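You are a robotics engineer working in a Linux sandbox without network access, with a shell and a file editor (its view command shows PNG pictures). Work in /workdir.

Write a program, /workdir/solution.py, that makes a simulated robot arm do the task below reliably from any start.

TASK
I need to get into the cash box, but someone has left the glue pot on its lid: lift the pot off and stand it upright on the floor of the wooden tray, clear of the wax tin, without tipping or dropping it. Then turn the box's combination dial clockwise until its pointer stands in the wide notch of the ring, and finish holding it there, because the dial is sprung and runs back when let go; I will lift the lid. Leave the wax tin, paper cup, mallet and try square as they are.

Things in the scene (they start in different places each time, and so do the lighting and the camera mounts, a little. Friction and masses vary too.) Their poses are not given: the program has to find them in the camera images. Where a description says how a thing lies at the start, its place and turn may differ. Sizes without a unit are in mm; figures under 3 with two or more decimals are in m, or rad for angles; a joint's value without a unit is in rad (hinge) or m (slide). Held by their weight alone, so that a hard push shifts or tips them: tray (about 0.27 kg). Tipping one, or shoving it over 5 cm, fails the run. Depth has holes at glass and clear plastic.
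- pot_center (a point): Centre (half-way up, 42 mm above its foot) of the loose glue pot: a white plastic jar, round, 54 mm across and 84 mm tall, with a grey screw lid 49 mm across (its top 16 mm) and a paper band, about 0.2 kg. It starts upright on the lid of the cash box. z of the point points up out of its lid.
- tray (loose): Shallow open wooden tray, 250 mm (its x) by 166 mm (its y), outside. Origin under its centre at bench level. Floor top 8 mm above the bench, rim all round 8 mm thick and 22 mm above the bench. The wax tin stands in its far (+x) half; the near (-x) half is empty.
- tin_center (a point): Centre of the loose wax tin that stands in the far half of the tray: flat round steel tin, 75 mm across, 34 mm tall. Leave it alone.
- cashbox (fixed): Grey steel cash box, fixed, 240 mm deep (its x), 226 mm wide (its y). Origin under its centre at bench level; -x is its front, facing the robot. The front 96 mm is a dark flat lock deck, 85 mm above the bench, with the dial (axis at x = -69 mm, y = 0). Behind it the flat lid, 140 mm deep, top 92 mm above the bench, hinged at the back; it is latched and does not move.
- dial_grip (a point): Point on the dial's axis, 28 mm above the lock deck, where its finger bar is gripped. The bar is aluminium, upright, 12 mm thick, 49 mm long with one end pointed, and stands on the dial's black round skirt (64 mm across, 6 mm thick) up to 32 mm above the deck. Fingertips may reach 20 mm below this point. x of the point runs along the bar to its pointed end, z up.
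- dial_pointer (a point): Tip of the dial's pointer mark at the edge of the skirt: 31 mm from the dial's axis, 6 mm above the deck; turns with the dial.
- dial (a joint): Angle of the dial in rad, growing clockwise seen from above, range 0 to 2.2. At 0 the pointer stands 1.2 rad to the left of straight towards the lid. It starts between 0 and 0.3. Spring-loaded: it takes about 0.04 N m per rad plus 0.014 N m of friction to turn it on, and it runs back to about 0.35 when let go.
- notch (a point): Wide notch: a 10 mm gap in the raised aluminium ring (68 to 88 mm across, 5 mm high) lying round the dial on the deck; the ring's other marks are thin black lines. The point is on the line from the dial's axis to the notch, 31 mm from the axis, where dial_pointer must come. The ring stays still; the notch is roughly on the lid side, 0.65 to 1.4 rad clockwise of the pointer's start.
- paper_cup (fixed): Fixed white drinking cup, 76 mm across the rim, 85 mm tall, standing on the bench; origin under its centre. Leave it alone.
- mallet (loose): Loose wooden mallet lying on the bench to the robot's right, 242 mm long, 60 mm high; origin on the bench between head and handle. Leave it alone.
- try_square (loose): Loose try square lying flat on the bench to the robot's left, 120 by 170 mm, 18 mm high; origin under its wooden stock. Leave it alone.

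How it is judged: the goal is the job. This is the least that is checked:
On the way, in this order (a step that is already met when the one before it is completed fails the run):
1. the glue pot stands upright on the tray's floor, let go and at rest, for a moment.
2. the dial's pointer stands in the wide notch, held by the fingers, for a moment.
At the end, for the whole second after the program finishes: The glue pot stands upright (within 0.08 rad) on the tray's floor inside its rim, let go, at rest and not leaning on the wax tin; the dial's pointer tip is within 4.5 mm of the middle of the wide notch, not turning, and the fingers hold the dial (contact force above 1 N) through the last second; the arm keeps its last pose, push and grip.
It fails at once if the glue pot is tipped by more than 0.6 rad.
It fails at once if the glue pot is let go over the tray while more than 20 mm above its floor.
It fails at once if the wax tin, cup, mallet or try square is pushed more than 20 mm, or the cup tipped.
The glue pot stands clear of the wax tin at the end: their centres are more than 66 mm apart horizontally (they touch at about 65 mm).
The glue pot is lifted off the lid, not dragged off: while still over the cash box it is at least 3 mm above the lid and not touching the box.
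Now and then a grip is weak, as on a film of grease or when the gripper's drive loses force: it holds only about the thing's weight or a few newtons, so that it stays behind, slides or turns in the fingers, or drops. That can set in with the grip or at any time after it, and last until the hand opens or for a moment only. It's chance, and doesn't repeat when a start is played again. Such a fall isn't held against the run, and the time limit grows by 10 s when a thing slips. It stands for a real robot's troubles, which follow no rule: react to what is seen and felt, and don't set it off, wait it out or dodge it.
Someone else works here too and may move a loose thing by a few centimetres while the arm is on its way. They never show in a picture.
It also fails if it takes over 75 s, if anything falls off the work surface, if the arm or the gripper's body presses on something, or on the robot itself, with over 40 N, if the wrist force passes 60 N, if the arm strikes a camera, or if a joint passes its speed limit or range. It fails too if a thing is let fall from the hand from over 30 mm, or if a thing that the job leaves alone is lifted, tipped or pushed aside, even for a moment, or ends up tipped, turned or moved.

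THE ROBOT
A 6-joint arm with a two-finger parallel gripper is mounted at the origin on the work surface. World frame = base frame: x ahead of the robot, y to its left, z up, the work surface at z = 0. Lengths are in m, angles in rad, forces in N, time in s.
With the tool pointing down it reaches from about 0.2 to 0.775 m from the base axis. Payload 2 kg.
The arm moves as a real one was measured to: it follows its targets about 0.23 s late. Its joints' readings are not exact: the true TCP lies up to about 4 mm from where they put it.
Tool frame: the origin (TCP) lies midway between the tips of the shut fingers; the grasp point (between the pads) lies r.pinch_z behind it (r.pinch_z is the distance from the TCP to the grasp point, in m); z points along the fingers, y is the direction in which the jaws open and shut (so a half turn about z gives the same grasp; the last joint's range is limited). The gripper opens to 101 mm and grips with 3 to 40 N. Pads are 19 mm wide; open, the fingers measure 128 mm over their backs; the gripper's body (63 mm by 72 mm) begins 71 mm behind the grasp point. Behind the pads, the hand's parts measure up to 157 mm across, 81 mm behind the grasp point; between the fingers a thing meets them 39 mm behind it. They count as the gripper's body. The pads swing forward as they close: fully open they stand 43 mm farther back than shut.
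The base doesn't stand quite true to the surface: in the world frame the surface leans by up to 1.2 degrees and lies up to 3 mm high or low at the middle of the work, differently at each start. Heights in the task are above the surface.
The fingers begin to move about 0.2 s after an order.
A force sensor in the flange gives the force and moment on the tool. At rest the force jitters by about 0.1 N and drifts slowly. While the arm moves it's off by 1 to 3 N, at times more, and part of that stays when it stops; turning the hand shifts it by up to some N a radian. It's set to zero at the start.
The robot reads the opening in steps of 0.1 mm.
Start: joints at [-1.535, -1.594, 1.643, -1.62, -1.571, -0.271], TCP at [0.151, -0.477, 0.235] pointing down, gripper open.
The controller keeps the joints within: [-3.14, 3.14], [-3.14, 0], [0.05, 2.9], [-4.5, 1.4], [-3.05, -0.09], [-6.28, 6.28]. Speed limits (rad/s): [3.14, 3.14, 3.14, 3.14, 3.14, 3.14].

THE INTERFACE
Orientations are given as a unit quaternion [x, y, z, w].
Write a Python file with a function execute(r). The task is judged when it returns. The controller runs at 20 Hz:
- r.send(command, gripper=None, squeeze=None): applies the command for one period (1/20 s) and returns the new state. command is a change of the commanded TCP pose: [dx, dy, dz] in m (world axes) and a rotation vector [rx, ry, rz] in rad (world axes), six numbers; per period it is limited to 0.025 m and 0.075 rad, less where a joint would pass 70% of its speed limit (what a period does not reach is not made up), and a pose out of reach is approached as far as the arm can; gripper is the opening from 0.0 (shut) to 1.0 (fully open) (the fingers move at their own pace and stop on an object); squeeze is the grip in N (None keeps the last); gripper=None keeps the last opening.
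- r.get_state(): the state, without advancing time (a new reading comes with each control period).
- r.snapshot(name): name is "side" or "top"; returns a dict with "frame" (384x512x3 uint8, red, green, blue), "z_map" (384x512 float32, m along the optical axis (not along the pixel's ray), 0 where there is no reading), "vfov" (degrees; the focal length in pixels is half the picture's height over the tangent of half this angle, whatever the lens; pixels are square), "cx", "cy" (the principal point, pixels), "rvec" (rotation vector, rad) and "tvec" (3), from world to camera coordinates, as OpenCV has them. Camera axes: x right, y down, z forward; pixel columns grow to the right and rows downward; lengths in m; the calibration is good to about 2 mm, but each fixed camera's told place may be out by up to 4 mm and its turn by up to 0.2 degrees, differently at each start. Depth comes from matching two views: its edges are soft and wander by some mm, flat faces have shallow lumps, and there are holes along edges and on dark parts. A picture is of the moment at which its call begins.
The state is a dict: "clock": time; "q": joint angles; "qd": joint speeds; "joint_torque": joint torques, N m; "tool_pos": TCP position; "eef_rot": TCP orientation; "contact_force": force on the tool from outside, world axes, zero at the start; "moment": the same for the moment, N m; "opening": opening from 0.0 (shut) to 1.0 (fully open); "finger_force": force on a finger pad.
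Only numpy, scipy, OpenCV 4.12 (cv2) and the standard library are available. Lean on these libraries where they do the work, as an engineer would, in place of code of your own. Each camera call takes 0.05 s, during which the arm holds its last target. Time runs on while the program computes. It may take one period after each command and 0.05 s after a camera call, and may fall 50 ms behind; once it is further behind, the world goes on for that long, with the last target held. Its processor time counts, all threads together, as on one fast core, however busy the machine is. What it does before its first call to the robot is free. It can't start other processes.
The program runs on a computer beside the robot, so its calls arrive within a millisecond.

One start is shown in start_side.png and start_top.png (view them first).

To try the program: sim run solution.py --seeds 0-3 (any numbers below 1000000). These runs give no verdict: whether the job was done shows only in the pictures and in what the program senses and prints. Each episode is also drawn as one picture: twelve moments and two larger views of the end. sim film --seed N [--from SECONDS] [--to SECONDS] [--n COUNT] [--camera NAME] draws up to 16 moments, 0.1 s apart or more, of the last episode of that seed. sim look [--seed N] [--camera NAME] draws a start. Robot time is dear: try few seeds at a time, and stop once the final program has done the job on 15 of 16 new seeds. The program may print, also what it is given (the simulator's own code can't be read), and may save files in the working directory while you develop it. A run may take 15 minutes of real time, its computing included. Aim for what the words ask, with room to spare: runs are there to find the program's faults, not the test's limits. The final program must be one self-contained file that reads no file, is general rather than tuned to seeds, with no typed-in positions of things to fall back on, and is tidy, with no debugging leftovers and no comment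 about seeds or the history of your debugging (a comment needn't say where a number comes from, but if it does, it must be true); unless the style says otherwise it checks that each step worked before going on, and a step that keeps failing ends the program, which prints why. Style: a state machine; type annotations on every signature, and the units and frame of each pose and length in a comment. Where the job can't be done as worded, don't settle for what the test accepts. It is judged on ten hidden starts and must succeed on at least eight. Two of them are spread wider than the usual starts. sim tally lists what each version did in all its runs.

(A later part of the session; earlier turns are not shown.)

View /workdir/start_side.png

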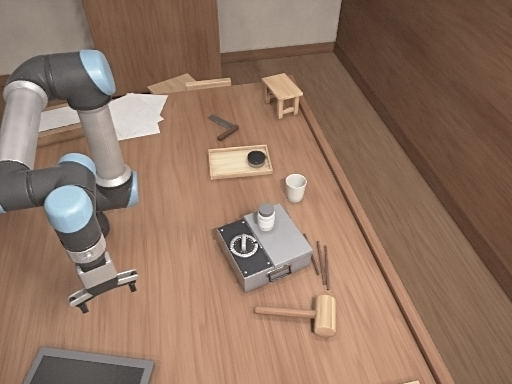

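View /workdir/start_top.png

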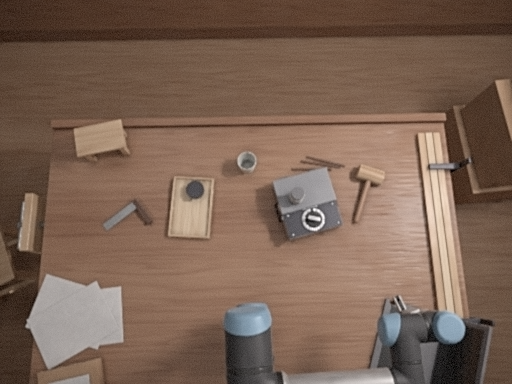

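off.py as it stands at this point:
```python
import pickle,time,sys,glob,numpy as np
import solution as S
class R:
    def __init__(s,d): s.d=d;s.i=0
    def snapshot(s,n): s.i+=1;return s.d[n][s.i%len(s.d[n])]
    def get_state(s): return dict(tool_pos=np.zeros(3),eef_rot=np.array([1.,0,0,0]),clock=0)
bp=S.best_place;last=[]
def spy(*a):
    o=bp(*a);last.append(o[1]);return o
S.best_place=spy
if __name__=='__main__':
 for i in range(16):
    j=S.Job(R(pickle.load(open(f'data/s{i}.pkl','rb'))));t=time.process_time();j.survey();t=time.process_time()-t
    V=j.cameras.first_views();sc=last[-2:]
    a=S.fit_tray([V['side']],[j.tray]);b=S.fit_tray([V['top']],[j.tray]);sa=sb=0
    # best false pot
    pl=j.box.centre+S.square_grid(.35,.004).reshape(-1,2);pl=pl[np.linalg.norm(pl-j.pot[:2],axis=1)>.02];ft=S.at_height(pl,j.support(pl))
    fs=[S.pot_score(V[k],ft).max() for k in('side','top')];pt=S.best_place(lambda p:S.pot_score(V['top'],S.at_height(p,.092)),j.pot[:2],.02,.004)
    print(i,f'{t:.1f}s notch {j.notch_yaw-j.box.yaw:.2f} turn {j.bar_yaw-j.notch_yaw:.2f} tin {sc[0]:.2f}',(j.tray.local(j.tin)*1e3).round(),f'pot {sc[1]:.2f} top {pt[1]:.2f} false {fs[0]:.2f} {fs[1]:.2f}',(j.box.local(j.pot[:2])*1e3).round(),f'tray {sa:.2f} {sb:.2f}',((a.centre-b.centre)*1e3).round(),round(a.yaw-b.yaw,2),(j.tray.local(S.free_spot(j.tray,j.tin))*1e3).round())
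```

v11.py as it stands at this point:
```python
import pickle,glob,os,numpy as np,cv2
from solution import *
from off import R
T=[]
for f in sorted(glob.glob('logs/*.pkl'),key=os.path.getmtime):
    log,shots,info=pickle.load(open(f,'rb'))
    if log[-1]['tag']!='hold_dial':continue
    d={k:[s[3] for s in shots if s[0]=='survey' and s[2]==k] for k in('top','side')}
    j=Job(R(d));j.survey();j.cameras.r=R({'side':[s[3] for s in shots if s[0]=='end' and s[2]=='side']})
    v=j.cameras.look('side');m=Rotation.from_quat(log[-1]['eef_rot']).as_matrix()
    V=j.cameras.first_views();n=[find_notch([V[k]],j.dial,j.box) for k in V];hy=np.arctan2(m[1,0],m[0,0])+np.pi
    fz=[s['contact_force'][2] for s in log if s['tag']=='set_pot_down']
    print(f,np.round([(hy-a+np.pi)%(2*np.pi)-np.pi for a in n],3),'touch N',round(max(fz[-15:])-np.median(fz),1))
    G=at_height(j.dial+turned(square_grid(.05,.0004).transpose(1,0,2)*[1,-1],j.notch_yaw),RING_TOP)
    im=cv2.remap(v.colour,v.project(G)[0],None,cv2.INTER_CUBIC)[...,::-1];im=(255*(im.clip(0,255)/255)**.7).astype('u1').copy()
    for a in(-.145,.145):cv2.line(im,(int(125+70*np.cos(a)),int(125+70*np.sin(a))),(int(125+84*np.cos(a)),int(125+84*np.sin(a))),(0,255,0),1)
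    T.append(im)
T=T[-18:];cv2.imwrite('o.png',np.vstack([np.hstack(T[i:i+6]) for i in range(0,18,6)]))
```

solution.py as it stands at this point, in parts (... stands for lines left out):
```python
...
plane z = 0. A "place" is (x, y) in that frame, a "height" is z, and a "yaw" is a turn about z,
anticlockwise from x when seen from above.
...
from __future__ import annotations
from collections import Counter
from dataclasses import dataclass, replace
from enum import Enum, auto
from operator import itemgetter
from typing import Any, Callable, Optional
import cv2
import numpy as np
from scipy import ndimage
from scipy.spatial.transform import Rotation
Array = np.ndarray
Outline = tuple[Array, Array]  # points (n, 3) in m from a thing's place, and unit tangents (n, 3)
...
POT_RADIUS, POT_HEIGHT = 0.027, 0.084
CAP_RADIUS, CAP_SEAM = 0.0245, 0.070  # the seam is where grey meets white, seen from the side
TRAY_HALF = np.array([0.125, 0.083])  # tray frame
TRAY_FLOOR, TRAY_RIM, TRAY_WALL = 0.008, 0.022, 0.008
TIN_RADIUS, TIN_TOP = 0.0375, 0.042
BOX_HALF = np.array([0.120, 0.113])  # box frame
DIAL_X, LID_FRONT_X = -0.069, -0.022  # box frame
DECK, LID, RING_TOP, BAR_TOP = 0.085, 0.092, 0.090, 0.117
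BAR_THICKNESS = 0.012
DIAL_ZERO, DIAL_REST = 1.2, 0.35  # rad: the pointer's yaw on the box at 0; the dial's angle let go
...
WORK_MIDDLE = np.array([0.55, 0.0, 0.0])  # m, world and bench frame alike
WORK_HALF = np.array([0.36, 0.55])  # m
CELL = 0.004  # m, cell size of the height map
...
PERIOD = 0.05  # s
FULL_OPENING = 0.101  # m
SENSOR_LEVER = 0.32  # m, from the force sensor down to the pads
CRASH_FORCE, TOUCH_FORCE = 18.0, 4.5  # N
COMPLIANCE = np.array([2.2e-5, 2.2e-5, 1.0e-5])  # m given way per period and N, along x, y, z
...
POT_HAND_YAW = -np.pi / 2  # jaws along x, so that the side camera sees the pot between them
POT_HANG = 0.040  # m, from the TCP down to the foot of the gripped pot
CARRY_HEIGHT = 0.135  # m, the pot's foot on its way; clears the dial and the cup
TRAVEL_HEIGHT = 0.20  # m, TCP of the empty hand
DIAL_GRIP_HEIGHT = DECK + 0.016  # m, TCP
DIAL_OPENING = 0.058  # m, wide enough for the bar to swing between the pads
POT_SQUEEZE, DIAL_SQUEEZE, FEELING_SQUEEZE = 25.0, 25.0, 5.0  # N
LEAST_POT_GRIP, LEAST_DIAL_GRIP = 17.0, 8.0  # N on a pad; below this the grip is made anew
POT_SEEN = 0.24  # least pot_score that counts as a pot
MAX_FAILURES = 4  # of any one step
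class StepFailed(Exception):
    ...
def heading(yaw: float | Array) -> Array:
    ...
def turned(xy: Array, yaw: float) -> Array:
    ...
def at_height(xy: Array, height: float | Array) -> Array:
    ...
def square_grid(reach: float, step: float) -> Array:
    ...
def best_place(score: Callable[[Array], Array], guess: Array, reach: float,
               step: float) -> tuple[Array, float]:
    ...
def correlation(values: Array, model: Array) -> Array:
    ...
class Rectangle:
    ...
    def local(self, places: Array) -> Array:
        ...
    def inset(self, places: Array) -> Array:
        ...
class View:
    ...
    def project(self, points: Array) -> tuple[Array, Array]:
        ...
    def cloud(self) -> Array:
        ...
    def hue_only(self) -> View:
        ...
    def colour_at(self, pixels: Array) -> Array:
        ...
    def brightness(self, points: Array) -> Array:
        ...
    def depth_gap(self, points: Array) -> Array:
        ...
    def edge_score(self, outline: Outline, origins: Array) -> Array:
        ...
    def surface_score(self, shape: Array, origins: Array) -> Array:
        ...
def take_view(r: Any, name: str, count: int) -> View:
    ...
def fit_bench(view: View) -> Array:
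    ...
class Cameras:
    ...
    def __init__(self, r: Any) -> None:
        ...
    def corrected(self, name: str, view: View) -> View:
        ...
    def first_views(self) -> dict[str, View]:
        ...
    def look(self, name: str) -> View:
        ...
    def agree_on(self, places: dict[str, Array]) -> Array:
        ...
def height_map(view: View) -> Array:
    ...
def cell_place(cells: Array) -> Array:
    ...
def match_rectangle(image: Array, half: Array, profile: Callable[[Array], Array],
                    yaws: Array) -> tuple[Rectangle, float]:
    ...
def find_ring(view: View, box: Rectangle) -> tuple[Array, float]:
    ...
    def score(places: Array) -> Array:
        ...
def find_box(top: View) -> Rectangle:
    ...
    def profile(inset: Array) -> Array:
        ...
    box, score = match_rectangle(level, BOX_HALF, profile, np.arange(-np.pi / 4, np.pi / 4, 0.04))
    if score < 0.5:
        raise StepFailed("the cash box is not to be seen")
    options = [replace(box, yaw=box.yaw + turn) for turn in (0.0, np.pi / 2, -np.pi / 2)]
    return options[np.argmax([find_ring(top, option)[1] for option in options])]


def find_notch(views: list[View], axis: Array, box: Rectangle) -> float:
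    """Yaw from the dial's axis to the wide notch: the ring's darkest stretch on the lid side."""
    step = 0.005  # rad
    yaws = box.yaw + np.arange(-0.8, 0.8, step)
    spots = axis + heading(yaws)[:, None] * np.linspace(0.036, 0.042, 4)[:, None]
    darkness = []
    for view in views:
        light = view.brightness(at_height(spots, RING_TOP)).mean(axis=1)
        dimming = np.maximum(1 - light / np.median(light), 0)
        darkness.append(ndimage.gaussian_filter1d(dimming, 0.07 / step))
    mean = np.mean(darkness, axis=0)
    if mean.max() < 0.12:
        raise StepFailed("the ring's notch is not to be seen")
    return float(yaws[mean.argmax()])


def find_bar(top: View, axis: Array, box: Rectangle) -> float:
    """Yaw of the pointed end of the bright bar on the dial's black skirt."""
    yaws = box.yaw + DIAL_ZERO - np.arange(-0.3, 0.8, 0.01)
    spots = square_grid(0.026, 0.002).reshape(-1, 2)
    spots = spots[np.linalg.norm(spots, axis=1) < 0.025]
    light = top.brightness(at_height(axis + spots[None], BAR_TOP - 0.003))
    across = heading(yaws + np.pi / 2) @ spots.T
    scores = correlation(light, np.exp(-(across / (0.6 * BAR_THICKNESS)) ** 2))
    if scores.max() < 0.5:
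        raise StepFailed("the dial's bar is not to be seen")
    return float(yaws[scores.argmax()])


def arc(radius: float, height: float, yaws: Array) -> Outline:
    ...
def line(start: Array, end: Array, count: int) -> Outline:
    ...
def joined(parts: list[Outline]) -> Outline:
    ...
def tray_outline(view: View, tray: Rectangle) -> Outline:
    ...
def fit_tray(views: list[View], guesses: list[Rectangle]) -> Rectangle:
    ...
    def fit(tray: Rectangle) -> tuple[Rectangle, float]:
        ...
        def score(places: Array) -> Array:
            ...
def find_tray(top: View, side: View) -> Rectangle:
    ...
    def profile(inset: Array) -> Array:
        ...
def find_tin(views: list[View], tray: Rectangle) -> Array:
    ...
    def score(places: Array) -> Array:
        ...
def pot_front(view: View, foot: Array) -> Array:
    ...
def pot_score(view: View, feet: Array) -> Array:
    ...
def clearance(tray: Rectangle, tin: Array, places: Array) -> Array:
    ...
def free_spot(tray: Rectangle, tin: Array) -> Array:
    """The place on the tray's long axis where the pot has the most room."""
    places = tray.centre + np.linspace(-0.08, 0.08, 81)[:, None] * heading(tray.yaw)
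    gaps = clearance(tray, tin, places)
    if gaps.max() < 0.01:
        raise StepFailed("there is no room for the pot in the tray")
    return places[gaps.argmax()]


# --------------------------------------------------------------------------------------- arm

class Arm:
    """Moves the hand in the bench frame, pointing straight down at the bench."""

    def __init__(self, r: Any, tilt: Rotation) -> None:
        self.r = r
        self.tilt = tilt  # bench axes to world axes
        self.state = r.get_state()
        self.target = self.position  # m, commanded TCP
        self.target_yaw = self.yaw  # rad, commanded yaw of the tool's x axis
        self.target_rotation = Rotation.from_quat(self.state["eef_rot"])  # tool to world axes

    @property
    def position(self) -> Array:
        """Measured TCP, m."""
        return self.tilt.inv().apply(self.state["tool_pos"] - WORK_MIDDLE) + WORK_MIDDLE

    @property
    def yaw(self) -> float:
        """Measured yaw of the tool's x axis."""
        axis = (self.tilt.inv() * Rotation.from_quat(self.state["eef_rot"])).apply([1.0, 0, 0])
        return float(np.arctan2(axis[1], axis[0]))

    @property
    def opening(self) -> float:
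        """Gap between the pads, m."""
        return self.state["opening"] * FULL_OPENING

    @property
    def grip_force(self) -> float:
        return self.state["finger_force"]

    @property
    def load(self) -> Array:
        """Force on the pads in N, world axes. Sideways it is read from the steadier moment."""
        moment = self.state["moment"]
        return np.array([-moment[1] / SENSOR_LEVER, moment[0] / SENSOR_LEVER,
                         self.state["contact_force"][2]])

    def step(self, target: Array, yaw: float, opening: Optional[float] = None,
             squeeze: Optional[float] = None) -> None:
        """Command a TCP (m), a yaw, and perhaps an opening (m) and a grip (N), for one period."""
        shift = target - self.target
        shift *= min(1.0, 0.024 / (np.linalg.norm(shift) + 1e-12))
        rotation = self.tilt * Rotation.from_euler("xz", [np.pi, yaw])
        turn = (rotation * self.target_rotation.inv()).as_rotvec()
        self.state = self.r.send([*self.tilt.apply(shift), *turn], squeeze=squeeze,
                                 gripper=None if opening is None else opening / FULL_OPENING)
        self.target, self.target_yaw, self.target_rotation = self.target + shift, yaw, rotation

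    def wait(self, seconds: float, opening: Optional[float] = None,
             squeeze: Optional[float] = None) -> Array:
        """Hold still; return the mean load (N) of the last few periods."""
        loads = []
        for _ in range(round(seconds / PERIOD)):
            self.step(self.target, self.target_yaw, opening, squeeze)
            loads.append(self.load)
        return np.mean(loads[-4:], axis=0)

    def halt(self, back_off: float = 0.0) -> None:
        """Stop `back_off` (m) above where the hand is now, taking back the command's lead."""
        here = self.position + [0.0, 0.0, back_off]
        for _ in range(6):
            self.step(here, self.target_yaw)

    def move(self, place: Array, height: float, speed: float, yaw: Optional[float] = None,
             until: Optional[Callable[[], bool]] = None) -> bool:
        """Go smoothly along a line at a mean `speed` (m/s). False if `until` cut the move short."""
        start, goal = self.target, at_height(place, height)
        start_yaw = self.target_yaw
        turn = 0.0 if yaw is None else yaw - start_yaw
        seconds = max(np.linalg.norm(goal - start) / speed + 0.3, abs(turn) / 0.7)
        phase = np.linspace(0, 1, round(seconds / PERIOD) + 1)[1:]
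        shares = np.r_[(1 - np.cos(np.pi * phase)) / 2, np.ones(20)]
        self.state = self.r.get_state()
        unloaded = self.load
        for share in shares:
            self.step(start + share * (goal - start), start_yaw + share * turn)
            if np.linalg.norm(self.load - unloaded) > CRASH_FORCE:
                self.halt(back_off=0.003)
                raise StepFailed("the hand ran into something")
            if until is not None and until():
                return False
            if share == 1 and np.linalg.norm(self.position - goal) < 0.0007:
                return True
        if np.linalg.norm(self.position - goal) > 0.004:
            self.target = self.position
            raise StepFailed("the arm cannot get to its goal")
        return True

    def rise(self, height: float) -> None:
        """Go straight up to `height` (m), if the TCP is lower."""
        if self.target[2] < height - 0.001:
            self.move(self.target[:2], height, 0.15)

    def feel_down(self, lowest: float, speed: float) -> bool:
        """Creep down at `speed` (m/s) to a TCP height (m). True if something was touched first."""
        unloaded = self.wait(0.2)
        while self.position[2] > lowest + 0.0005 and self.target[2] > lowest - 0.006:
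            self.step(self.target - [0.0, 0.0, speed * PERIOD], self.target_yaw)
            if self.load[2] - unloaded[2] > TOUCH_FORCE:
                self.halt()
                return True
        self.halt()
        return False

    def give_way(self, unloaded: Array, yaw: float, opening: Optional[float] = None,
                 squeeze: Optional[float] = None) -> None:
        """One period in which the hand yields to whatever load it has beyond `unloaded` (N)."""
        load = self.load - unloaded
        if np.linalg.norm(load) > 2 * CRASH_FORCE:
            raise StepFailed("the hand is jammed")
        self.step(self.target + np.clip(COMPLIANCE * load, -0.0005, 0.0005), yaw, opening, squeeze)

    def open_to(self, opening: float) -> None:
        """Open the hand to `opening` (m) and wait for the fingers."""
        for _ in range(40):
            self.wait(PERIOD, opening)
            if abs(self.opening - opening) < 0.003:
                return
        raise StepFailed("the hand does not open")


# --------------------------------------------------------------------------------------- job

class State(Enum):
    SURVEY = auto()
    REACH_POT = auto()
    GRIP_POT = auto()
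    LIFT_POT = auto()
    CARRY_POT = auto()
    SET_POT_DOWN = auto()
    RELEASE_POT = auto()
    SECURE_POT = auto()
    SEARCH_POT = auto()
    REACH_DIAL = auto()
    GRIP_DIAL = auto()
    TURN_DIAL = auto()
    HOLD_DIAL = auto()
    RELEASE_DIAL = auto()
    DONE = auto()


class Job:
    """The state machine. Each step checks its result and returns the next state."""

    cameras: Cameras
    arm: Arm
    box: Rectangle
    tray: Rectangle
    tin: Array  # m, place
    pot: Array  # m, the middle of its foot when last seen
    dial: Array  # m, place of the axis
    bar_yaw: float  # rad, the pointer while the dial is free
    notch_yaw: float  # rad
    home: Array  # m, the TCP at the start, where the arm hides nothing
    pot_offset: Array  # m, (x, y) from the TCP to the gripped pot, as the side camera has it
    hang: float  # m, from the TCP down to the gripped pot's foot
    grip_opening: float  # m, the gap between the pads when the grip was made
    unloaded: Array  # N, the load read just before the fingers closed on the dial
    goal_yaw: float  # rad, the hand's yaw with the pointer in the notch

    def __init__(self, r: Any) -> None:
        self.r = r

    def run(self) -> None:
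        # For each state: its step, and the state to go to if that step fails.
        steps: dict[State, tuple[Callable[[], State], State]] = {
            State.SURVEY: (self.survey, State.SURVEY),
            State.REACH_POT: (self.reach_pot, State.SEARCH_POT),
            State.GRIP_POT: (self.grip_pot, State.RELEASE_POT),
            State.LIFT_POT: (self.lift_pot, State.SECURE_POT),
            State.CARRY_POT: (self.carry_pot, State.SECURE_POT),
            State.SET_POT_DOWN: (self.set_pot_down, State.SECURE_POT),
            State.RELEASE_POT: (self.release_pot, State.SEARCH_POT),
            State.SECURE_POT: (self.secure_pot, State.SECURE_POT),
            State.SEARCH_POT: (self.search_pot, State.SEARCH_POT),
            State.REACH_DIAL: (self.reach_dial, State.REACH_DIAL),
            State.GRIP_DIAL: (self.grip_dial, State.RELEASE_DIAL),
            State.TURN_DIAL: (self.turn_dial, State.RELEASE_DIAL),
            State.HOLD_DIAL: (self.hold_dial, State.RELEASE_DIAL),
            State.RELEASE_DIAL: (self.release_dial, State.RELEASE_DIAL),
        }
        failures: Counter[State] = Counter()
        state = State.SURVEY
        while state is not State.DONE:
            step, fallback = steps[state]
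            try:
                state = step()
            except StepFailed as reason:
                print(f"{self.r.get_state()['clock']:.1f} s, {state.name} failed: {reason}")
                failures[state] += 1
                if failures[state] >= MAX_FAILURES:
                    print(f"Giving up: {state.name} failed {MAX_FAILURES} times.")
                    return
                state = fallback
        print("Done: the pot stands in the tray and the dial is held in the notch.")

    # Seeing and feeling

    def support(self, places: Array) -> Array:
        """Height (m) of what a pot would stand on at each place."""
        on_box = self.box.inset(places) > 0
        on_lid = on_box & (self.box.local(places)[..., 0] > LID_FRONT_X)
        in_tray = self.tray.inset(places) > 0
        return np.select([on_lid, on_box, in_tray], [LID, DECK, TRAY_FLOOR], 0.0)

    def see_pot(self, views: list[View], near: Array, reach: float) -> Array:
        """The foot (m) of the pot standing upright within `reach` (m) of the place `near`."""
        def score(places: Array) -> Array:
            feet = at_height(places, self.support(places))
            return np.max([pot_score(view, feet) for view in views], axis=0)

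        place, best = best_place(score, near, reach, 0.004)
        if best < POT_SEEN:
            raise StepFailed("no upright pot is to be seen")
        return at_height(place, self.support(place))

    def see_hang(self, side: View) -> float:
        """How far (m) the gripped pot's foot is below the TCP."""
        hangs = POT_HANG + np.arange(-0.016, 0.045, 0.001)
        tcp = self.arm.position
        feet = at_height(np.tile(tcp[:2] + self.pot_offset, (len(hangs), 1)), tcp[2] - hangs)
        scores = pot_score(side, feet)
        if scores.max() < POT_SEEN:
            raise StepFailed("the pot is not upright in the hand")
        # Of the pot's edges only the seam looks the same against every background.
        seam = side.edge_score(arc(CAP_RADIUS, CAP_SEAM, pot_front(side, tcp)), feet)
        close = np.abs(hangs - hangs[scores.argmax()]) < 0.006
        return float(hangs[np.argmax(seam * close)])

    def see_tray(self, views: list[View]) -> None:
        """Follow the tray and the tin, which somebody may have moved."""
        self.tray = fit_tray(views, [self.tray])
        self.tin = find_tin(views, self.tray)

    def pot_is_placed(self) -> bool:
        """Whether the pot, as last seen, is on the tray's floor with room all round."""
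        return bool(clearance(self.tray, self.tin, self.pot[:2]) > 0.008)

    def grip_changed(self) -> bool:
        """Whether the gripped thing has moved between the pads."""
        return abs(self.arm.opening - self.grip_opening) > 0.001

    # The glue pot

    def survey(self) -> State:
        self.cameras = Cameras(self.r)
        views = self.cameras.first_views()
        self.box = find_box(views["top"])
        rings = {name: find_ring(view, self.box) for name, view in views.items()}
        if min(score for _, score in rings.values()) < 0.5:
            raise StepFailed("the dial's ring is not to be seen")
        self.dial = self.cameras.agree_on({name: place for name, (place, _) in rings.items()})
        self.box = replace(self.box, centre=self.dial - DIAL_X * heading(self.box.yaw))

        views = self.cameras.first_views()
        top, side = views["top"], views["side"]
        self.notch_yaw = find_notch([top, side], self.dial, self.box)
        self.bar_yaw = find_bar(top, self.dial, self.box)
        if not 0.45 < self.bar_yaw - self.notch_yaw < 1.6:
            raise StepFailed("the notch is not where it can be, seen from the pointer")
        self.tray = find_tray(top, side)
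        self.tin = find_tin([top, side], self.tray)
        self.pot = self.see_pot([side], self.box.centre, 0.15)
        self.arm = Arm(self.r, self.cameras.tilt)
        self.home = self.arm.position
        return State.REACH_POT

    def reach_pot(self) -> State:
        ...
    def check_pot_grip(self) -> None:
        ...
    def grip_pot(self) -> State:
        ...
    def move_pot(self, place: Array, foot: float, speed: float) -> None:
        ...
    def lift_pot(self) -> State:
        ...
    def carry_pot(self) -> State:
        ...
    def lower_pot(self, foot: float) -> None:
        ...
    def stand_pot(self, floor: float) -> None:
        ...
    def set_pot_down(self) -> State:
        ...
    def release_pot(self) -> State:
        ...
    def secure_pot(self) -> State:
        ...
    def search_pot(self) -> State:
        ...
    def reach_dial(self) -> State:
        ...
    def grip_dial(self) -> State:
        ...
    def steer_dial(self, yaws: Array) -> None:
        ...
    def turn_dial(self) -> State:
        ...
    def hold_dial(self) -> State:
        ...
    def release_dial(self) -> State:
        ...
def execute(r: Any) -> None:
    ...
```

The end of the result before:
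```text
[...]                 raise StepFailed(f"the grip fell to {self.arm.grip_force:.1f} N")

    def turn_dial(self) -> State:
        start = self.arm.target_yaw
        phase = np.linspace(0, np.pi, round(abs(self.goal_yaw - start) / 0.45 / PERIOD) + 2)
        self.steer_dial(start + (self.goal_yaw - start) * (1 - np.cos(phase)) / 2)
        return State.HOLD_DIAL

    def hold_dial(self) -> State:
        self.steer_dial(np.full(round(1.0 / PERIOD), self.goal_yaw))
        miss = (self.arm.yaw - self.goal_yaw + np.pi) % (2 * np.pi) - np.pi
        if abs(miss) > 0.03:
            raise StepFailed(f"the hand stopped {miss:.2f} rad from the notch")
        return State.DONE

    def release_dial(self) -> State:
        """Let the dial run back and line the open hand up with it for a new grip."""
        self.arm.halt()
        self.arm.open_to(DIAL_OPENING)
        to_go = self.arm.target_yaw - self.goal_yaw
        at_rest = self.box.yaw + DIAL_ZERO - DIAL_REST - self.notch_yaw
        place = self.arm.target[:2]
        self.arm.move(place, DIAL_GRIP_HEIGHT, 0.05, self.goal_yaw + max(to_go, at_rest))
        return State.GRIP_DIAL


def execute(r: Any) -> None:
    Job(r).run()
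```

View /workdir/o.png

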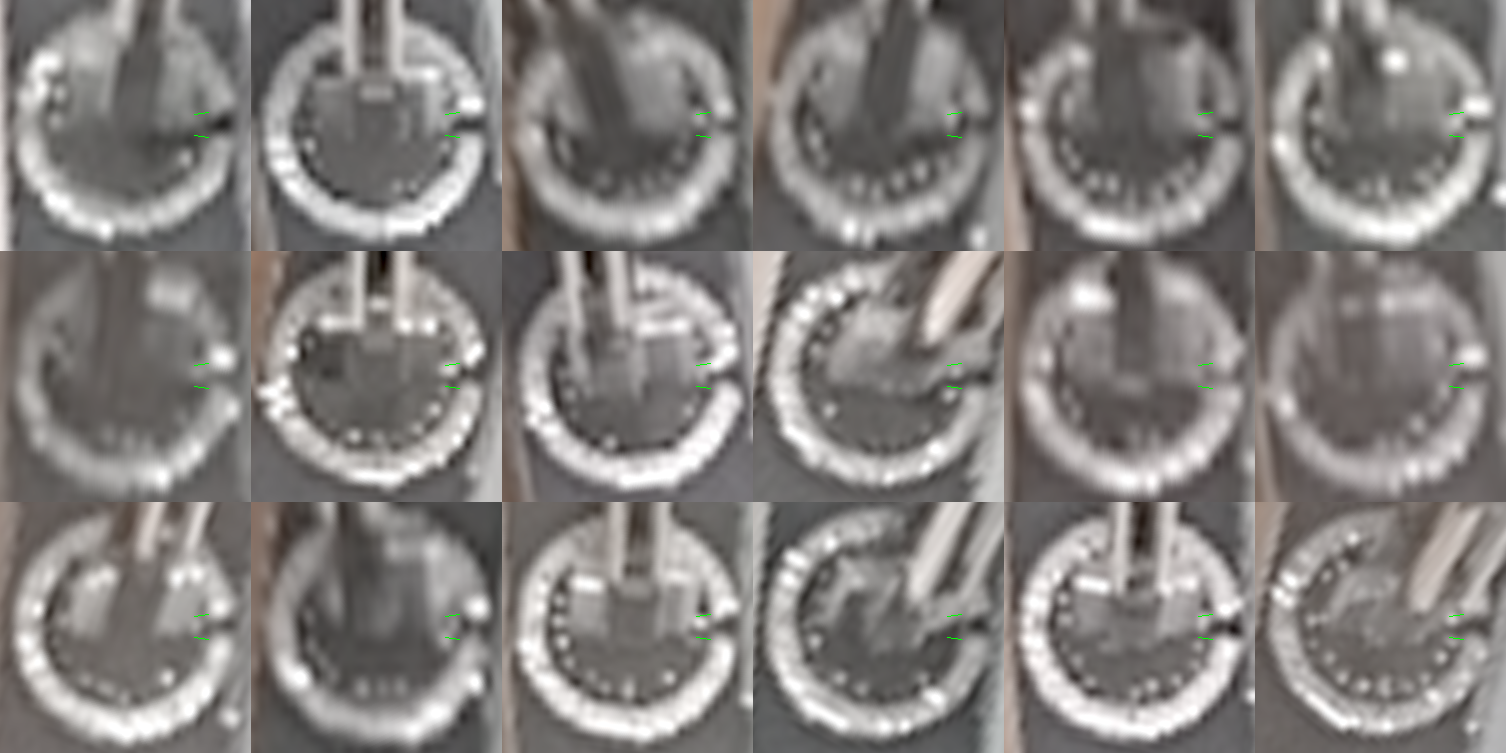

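```bash
cd /workdir; cp solution.py old.py; python3 - <<'E'
s=open('solution.py').read()
i=s.index("def find_notch");j=s.index("def find_bar")
s=s[:i]+'''def find_notch(views: list[View], axis: Array, bar_yaw: float) -> float:
    """Yaw from the dial's axis to the wide notch: the ring's darkest short stretch."""
    step = 0.005  # rad
    turns = np.arange(0.1, 2.0, step)  # rad, clockwise from the pointer
    spots = axis + heading(bar_yaw - turns)[:, None] * np.linspace(0.036, 0.042, 4)[:, None]
    darkness = []
    for view in views:
        light = view.brightness(at_height(spots, RING_TOP)).mean(axis=1)
        # The ring without its notch: closing fills the gap but keeps broad shadows; the median
        # takes out glints.
        whole = np.minimum(ndimage.grey_closing(light, round(0.5 / step)),
                           ndimage.median_filter(light, round(1.0 / step)))
        darkness.append(ndimage.gaussian_filter1d(np.maximum(1 - light / whole, 0), 0.07 / step))
    mean = np.mean(darkness, axis=0) * ((turns > 0.5) & (turns < 1.6))
    if mean.max() < 0.1:
        raise StepFailed("the ring's notch is not to be seen")
    return float(bar_yaw - turns[mean.argmax()])


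'''+s[j:]
i=s.index("        self.notch_yaw = find_notch");j=s.index("        self.tray = find_tray")
s=s[:i]+'''        self.bar_yaw = find_bar(top, self.dial, self.box)
        self.notch_yaw = find_notch([top, side], self.dial, self.bar_yaw)
'''+s[j:]
s=s.replace("""    # The glue pot

    def survey""","""    # The scene and the glue pot

    def survey""").replace('''    def survey(self) -> State:
''','''    def survey(self) -> State:
        """Find everything while the arm is still out of the cameras' way."""
''')
open('solution.py','w').write(s)
E
cat > t12.py <<'E'
import pickle,glob,numpy as np,cv2,old
from solution import *
from off import R
D=[pickle.load(open(f,'rb')) for f in glob.glob('data/*.pkl')]+[{k:[s[3] for s in sh if s[0]=='survey' and s[2]==k] for k in('top','side')} for sh in (pickle.load(open(f,'rb'))[1] for f in glob.glob('logs/*.pkl'))]
rng=np.random.default_rng(0);A=[];B=[];C=[];Dd=[]
for d in D:
    j=Job(R(d));j.survey();V=list(j.cameras.first_views().values())
    A.append(j.notch_yaw-old.find_notch(V,j.dial,j.box));Dd.append(find_notch(V[:1],j.dial,j.bar_yaw)-find_notch(V[1:],j.dial,j.bar_yaw))
    for _ in range(6):
        c=j.dial+rng.uniform(.045,.065)*heading(j.box.yaw+rng.uniform(-1,1));W=[]
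        for v in V:
            m=np.zeros((384,512),'f4');cv2.fillPoly(m,[v.project(at_height(c+.027*heading(np.arange(20)*.314),RING_TOP))[0].round().astype('i4')],1)
            W.append(replace(v,colour=v.colour*(1-.4*cv2.GaussianBlur(m,(0,0),.8))[...,None]))
        B.append(find_notch(W,j.dial,j.bar_yaw)-j.notch_yaw);C.append(old.find_notch(W,j.dial,j.box)-j.notch_yaw)
for n,x in(('new-old',A),('top-side',Dd),('shadow new',B),('shadow old',C)):print(n,len(x),np.round([np.std(x),np.abs(x).max()],3))
E
python3 t12.py
```

```text
new-old 38 [0.003 0.01 ]
top-side 38 [0.027 0.045]
shadow new 228 [0.011 0.03 ]
shadow old 228 [0.215 0.99 ]
```

```bash
cd /workdir; sim run solution.py --seeds 1000-1007
```

```text
seed 1000: ran (37.43 s, 1.23 s of it while the program computed)
  peaks (forces smoothed over 0.04 s; joint_speed as a share of its limit): {'wrist_N': 14.13, 'joint_speed': 0.34}
  printed:
    Done: the pot stands in the tray and the dial is held in the notch.
seed 1001: ran (33.91 s, 1.11 s of it while the program computed)
  peaks (forces smoothed over 0.04 s; joint_speed as a share of its limit): {'wrist_N': 10.69, 'joint_speed': 0.29}
  printed:
    Done: the pot stands in the tray and the dial is held in the notch.
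seed 1002: ran (37.13 s, 1.18 s of it while the program computed)
  peaks (forces smoothed over 0.04 s; joint_speed as a share of its limit): {'wrist_N': 11.57, 'joint_speed': 0.34}
  printed:
    Done: the pot stands in the tray and the dial is held in the notch.
seed 1003: ran (35.22 s, 1.27 s of it while the program computed)
  peaks (forces smoothed over 0.04 s; joint_speed as a share of its limit): {'wrist_N': 11.82, 'joint_speed': 0.27}
  printed:
    Done: the pot stands in the tray and the dial is held in the notch.
seed 1004: ran (37.86 s, 1.26 s of it while the program computed)
  peaks (forces smoothed over 0.04 s; joint_speed as a share of its limit): {'wrist_N': 13.52, 'joint_speed': 0.26}
  printed:
    Done: the pot stands in the tray and the dial is held in the notch.
seed 1005: ran (36.74 s, 1.09 s of it while the program computed)
  peaks (forces smoothed over 0.04 s; joint_speed as a share of its limit): {'wrist_N': 14.13, 'joint_speed': 0.26}
  printed:
    Done: the pot stands in the tray and the dial is held in the notch.
seed 1006: ran (35.9 s, 1.25 s of it while the program computed)
  peaks (forces smoothed over 0.04 s; joint_speed as a share of its limit): {'wrist_N': 12.23, 'joint_speed': 0.41}
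  printed:
    Done: the pot stands in the tray and the dial is held in the notch.
seed 1007: ran (35.86 s, 1.11 s of it while the program computed)
  peaks (forces smoothed over 0.04 s; joint_speed as a share of its limit): {'wrist_N': 15.49, 'joint_speed': 0.4}
  printed:
    Done: the pot stands in the tray and the dial is held in the notch.
seed 1000 drawn, picture: /workdir/pics/film_47_1000.png
seed 1001 drawn, picture: /workdir/pics/film_47_1001.png
seed 1002 drawn, picture: /workdir/pics/film_47_1002.png
seed 1003 drawn, picture: /workdir/pics/film_47_1003.png
seed 1004 drawn, picture: /workdir/pics/film_47_1004.png
seed 1005 drawn, picture: /workdir/pics/film_47_1005.png
seed 1006 drawn, picture: /workdir/pics/film_47_1006.png
seed 1007 drawn, picture: /workdir/pics/film_47_1007.png
8 run
```

```bash
cd /workdir; sim run solution.py --seeds 1008-1015; python3 - <<'E'
import cv2,glob,numpy as np
T=[]
for s in range(1000,1016):
    im=cv2.imread(sorted(glob.glob(f'pics/film_*_{s}.png'))[-1])
    t=np.hstack([im[830:1030,130:440],im[800:1050,790:1040][25:225]]);cv2.putText(t,str(s),(3,14),0,.5,(0,255,255));T.append(t)
T+= [T[0]*0]*2
cv2.imwrite('o.png',cv2.resize(np.vstack([np.hstack(T[i:i+3]) for i in range(0,18,3)]),None,fx=1.2,fy=1.2,interpolation=cv2.INTER_CUBIC))
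E
sim tally
```

View /workdir/o.png

```text
seed 1008: ran (35.79 s, 1.14 s of it while the program computed)
  peaks (forces smoothed over 0.04 s; joint_speed as a share of its limit): {'wrist_N': 15.09, 'joint_speed': 0.35}
  printed:
    Done: the pot stands in the tray and the dial is held in the notch.
seed 1009: ran (44.38 s, 1.18 s of it while the program computed)
  peaks (forces smoothed over 0.04 s; joint_speed as a share of its limit): {'wrist_N': 11.38, 'joint_speed': 0.29}
  printed:
    10.0 s, LIFT_POT failed: the pot slid 12 mm in the fingers
    Done: the pot stands in the tray and the dial is held in the notch.
seed 1010: ran (39.54 s, 1.09 s of it while the program computed)
  peaks (forces smoothed over 0.04 s; joint_speed as a share of its limit): {'wrist_N': 12.38, 'joint_speed': 0.32}
  printed:
    Done: the pot stands in the tray and the dial is held in the notch.
seed 1011: ran (35.31 s, 1.21 s of it while the program computed)
  peaks (forces smoothed over 0.04 s; joint_speed as a share of its limit): {'wrist_N': 9.98, 'joint_speed': 0.36}
  printed:
    Done: the pot stands in the tray and the dial is held in the notch.
seed 1012: ran (35.33 s, 1.13 s of it while the program computed)
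  peaks (forces smoothed over 0.04 s; joint_speed as a share of its limit): {'wrist_N': 15.07, 'joint_speed': 0.3}
  printed:
    Done: the pot stands in the tray and the dial is held in the notch.
seed 1013: ran (34.58 s, 1.18 s of it while the program computed)
  peaks (forces smoothed over 0.04 s; joint_speed as a share of its limit): {'wrist_N': 10.23, 'joint_speed': 0.3}
  printed:
    Done: the pot stands in the tray and the dial is held in the notch.
seed 1014: ran (35.45 s, 1.15 s of it while the program computed)
  peaks (forces smoothed over 0.04 s; joint_speed as a share of its limit): {'wrist_N': 9.76, 'joint_speed': 0.33}
  printed:
    Done: the pot stands in the tray and the dial is held in the notch.
seed 1015: ran (36.58 s, 1.03 s of it while the program computed)
  peaks (forces smoothed over 0.04 s; joint_speed as a share of its limit): {'wrist_N': 13.15, 'joint_speed': 0.39}
  printed:
    Done: the pot stands in the tray and the dial is held in the notch.
seed 1008 drawn, picture: /workdir/pics/film_55_1008.png
seed 1009 drawn, picture: /workdir/pics/film_55_1009.png
seed 1010 drawn, picture: /workdir/pics/film_55_1010.png
seed 1011 drawn, picture: /workdir/pics/film_55_1011.png
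seed 1012 drawn, picture: /workdir/pics/film_55_1012.png
seed 1013 drawn, picture: /workdir/pics/film_55_1013.png
seed 1014 drawn, picture: /workdir/pics/film_55_1014.png
seed 1015 drawn, picture: /workdir/pics/film_55_1015.png
8 run
versions 1-3: 21 runs
version 4, dev.py: 8 runs, on seeds 16-23; peak wrist force 16 N, highest fall 0 mm, largest shift of a thing to be left alone 0 mm
version 5, inj_a.py: 1 runs, on seeds 30; peak wrist force 17 N, highest fall 0 mm, largest shift of a thing to be left alone 0 mm
version 6, inj_b.py: 1 runs, on seeds 31; peak wrist force 6 N, highest fall 91 mm, largest shift of a thing to be left alone 1 mm
version 7, inj_c.py: 1 runs, on seeds 32; peak wrist force 16 N, highest fall 0 mm, largest shift of a thing to be left alone 0 mm
version 8, inj_d.py: 1 runs, on seeds 33; peak wrist force 14 N, highest fall 0 mm, largest shift of a thing to be left alone 0 mm
version 9, inj_e.py: 1 runs, on seeds 34; peak wrist force 10 N, highest fall 79 mm, largest shift of a thing to be left alone 0 mm
version 10, inj_a.py: 1 runs, on seeds 40; peak wrist force 11 N, highest fall 0 mm, largest shift of a thing to be left alone 0 mm
version 11, inj_b.py: 1 runs, on seeds 41; peak wrist force 16 N, highest fall 20 mm, largest shift of a thing to be left alone 0 mm
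version 12, inj_c.py: 1 runs, on seeds 42; peak wrist force 12 N, highest fall 0 mm, largest shift of a thing to be left alone 0 mm
version 13, inj_d.py: 1 runs, on seeds 43; peak wrist force 12 N, highest fall 0 mm, largest shift of a thing to be left alone 0 mm
version 14, inj_e.py: 1 runs, on seeds 44; peak wrist force 12 N, highest fall 112 mm, largest shift of a thing to be left alone 0 mm
version 15, solution.py as it stands: 16 runs, on seeds 1000-1015; peak wrist force 16 N, highest fall 0 mm, largest shift of a thing to be left alone 0 mm
```

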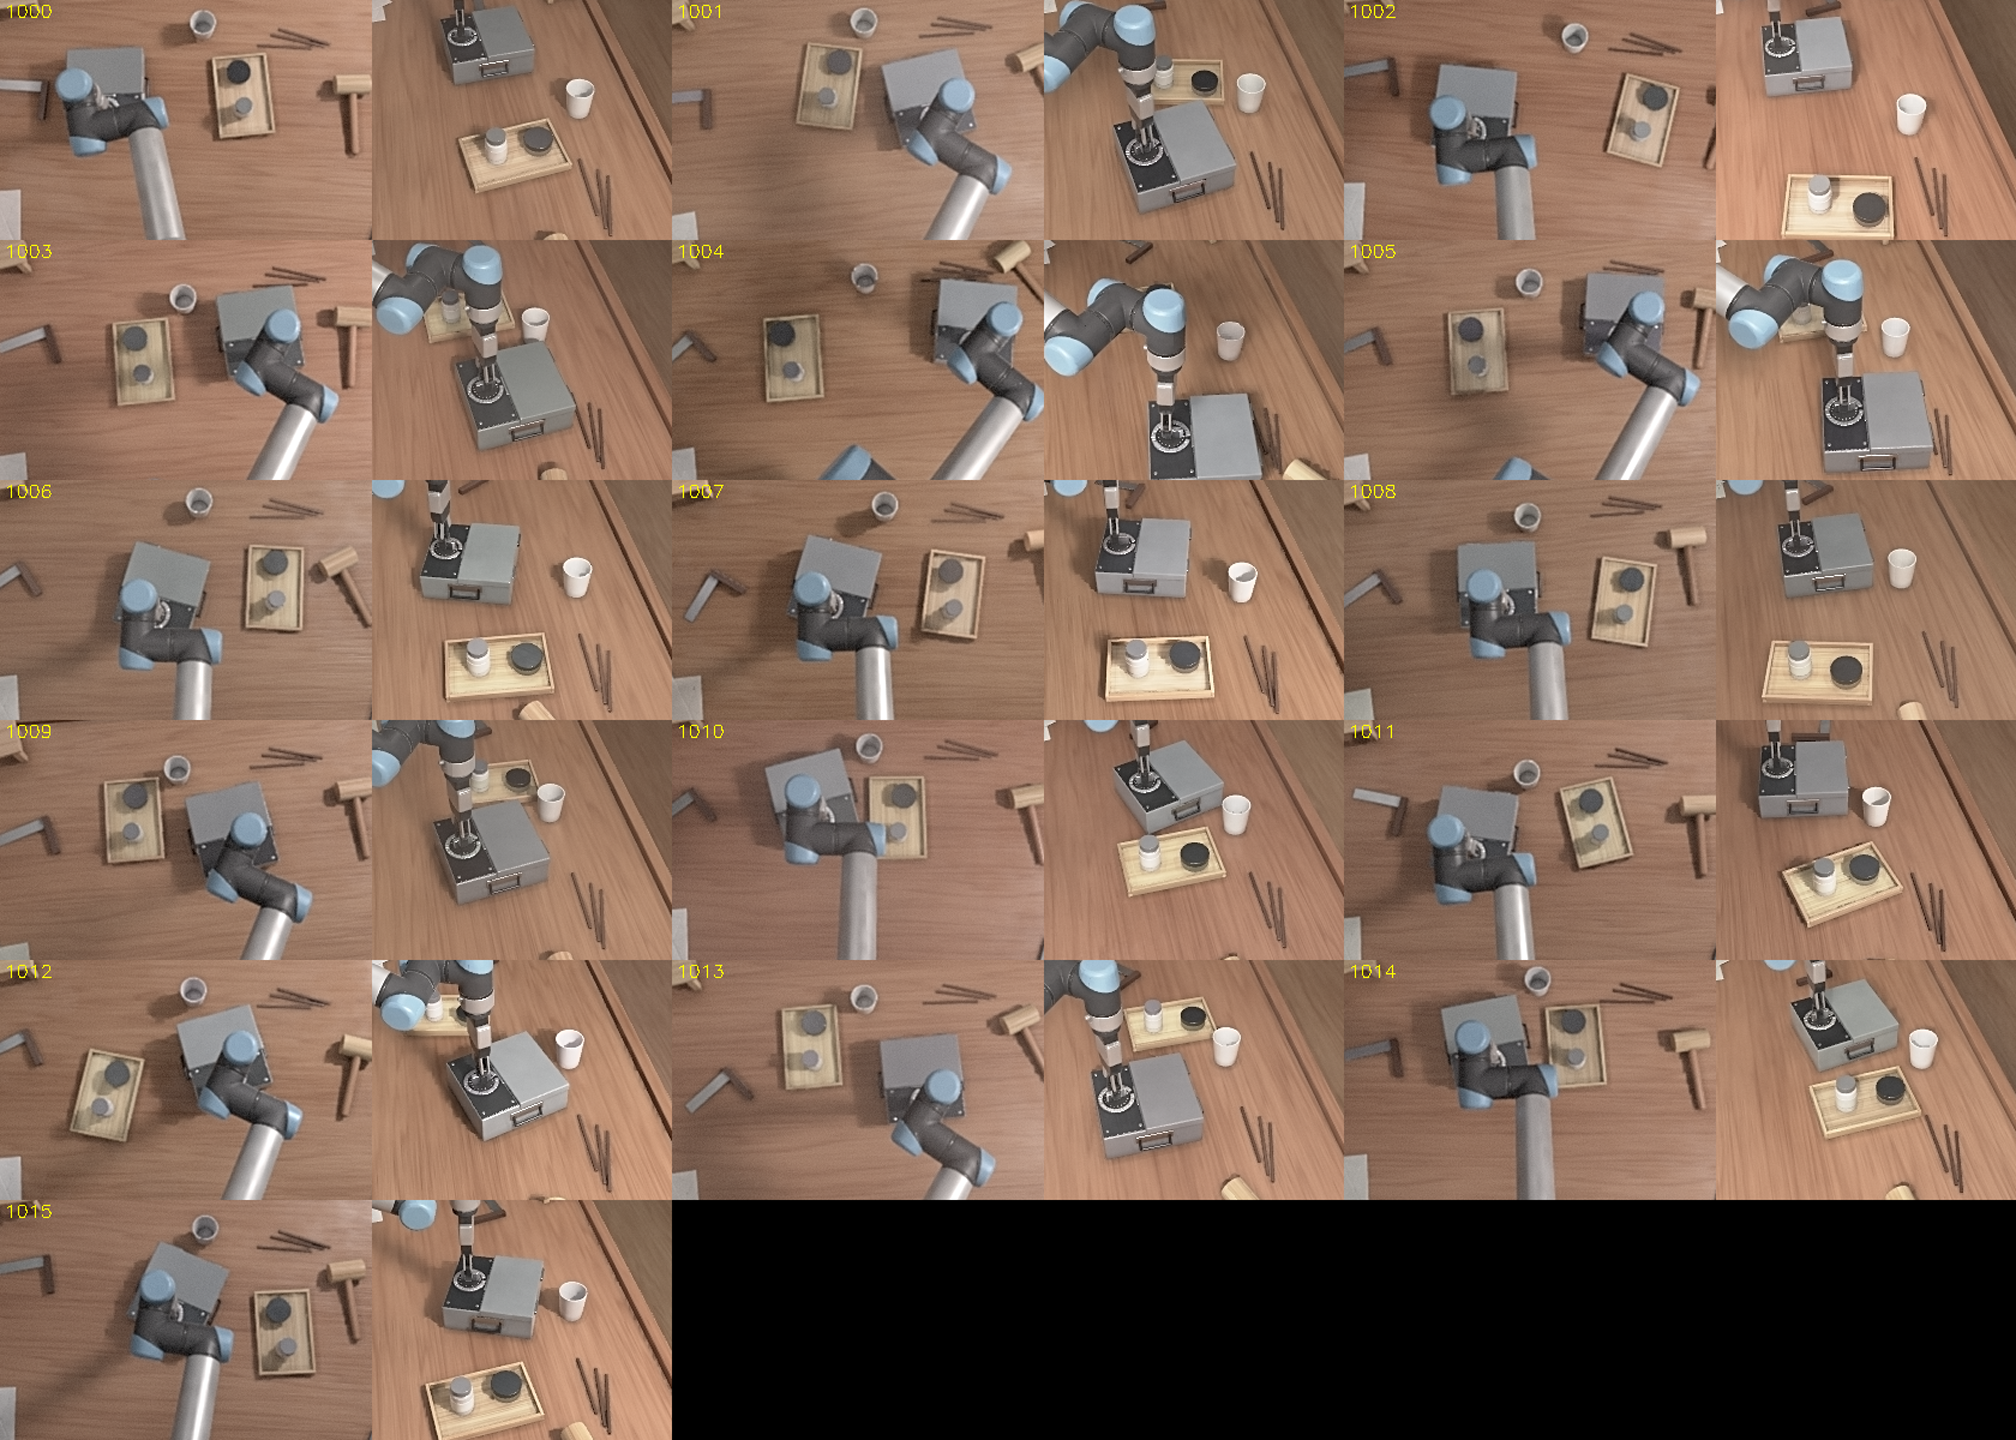

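```bash
cd /workdir; rm -rf data logs __pycache__ exp.pkl o.png o_side.png o_top.png v[0-9]*.py t[0-9]*.py inj_?.py inj.txt wrap.txt dev.py exp1.py grab.py off.py old.py per.py pl.py; ls
```

```text
pics
solution.py
start_side.png
start_top.png
```

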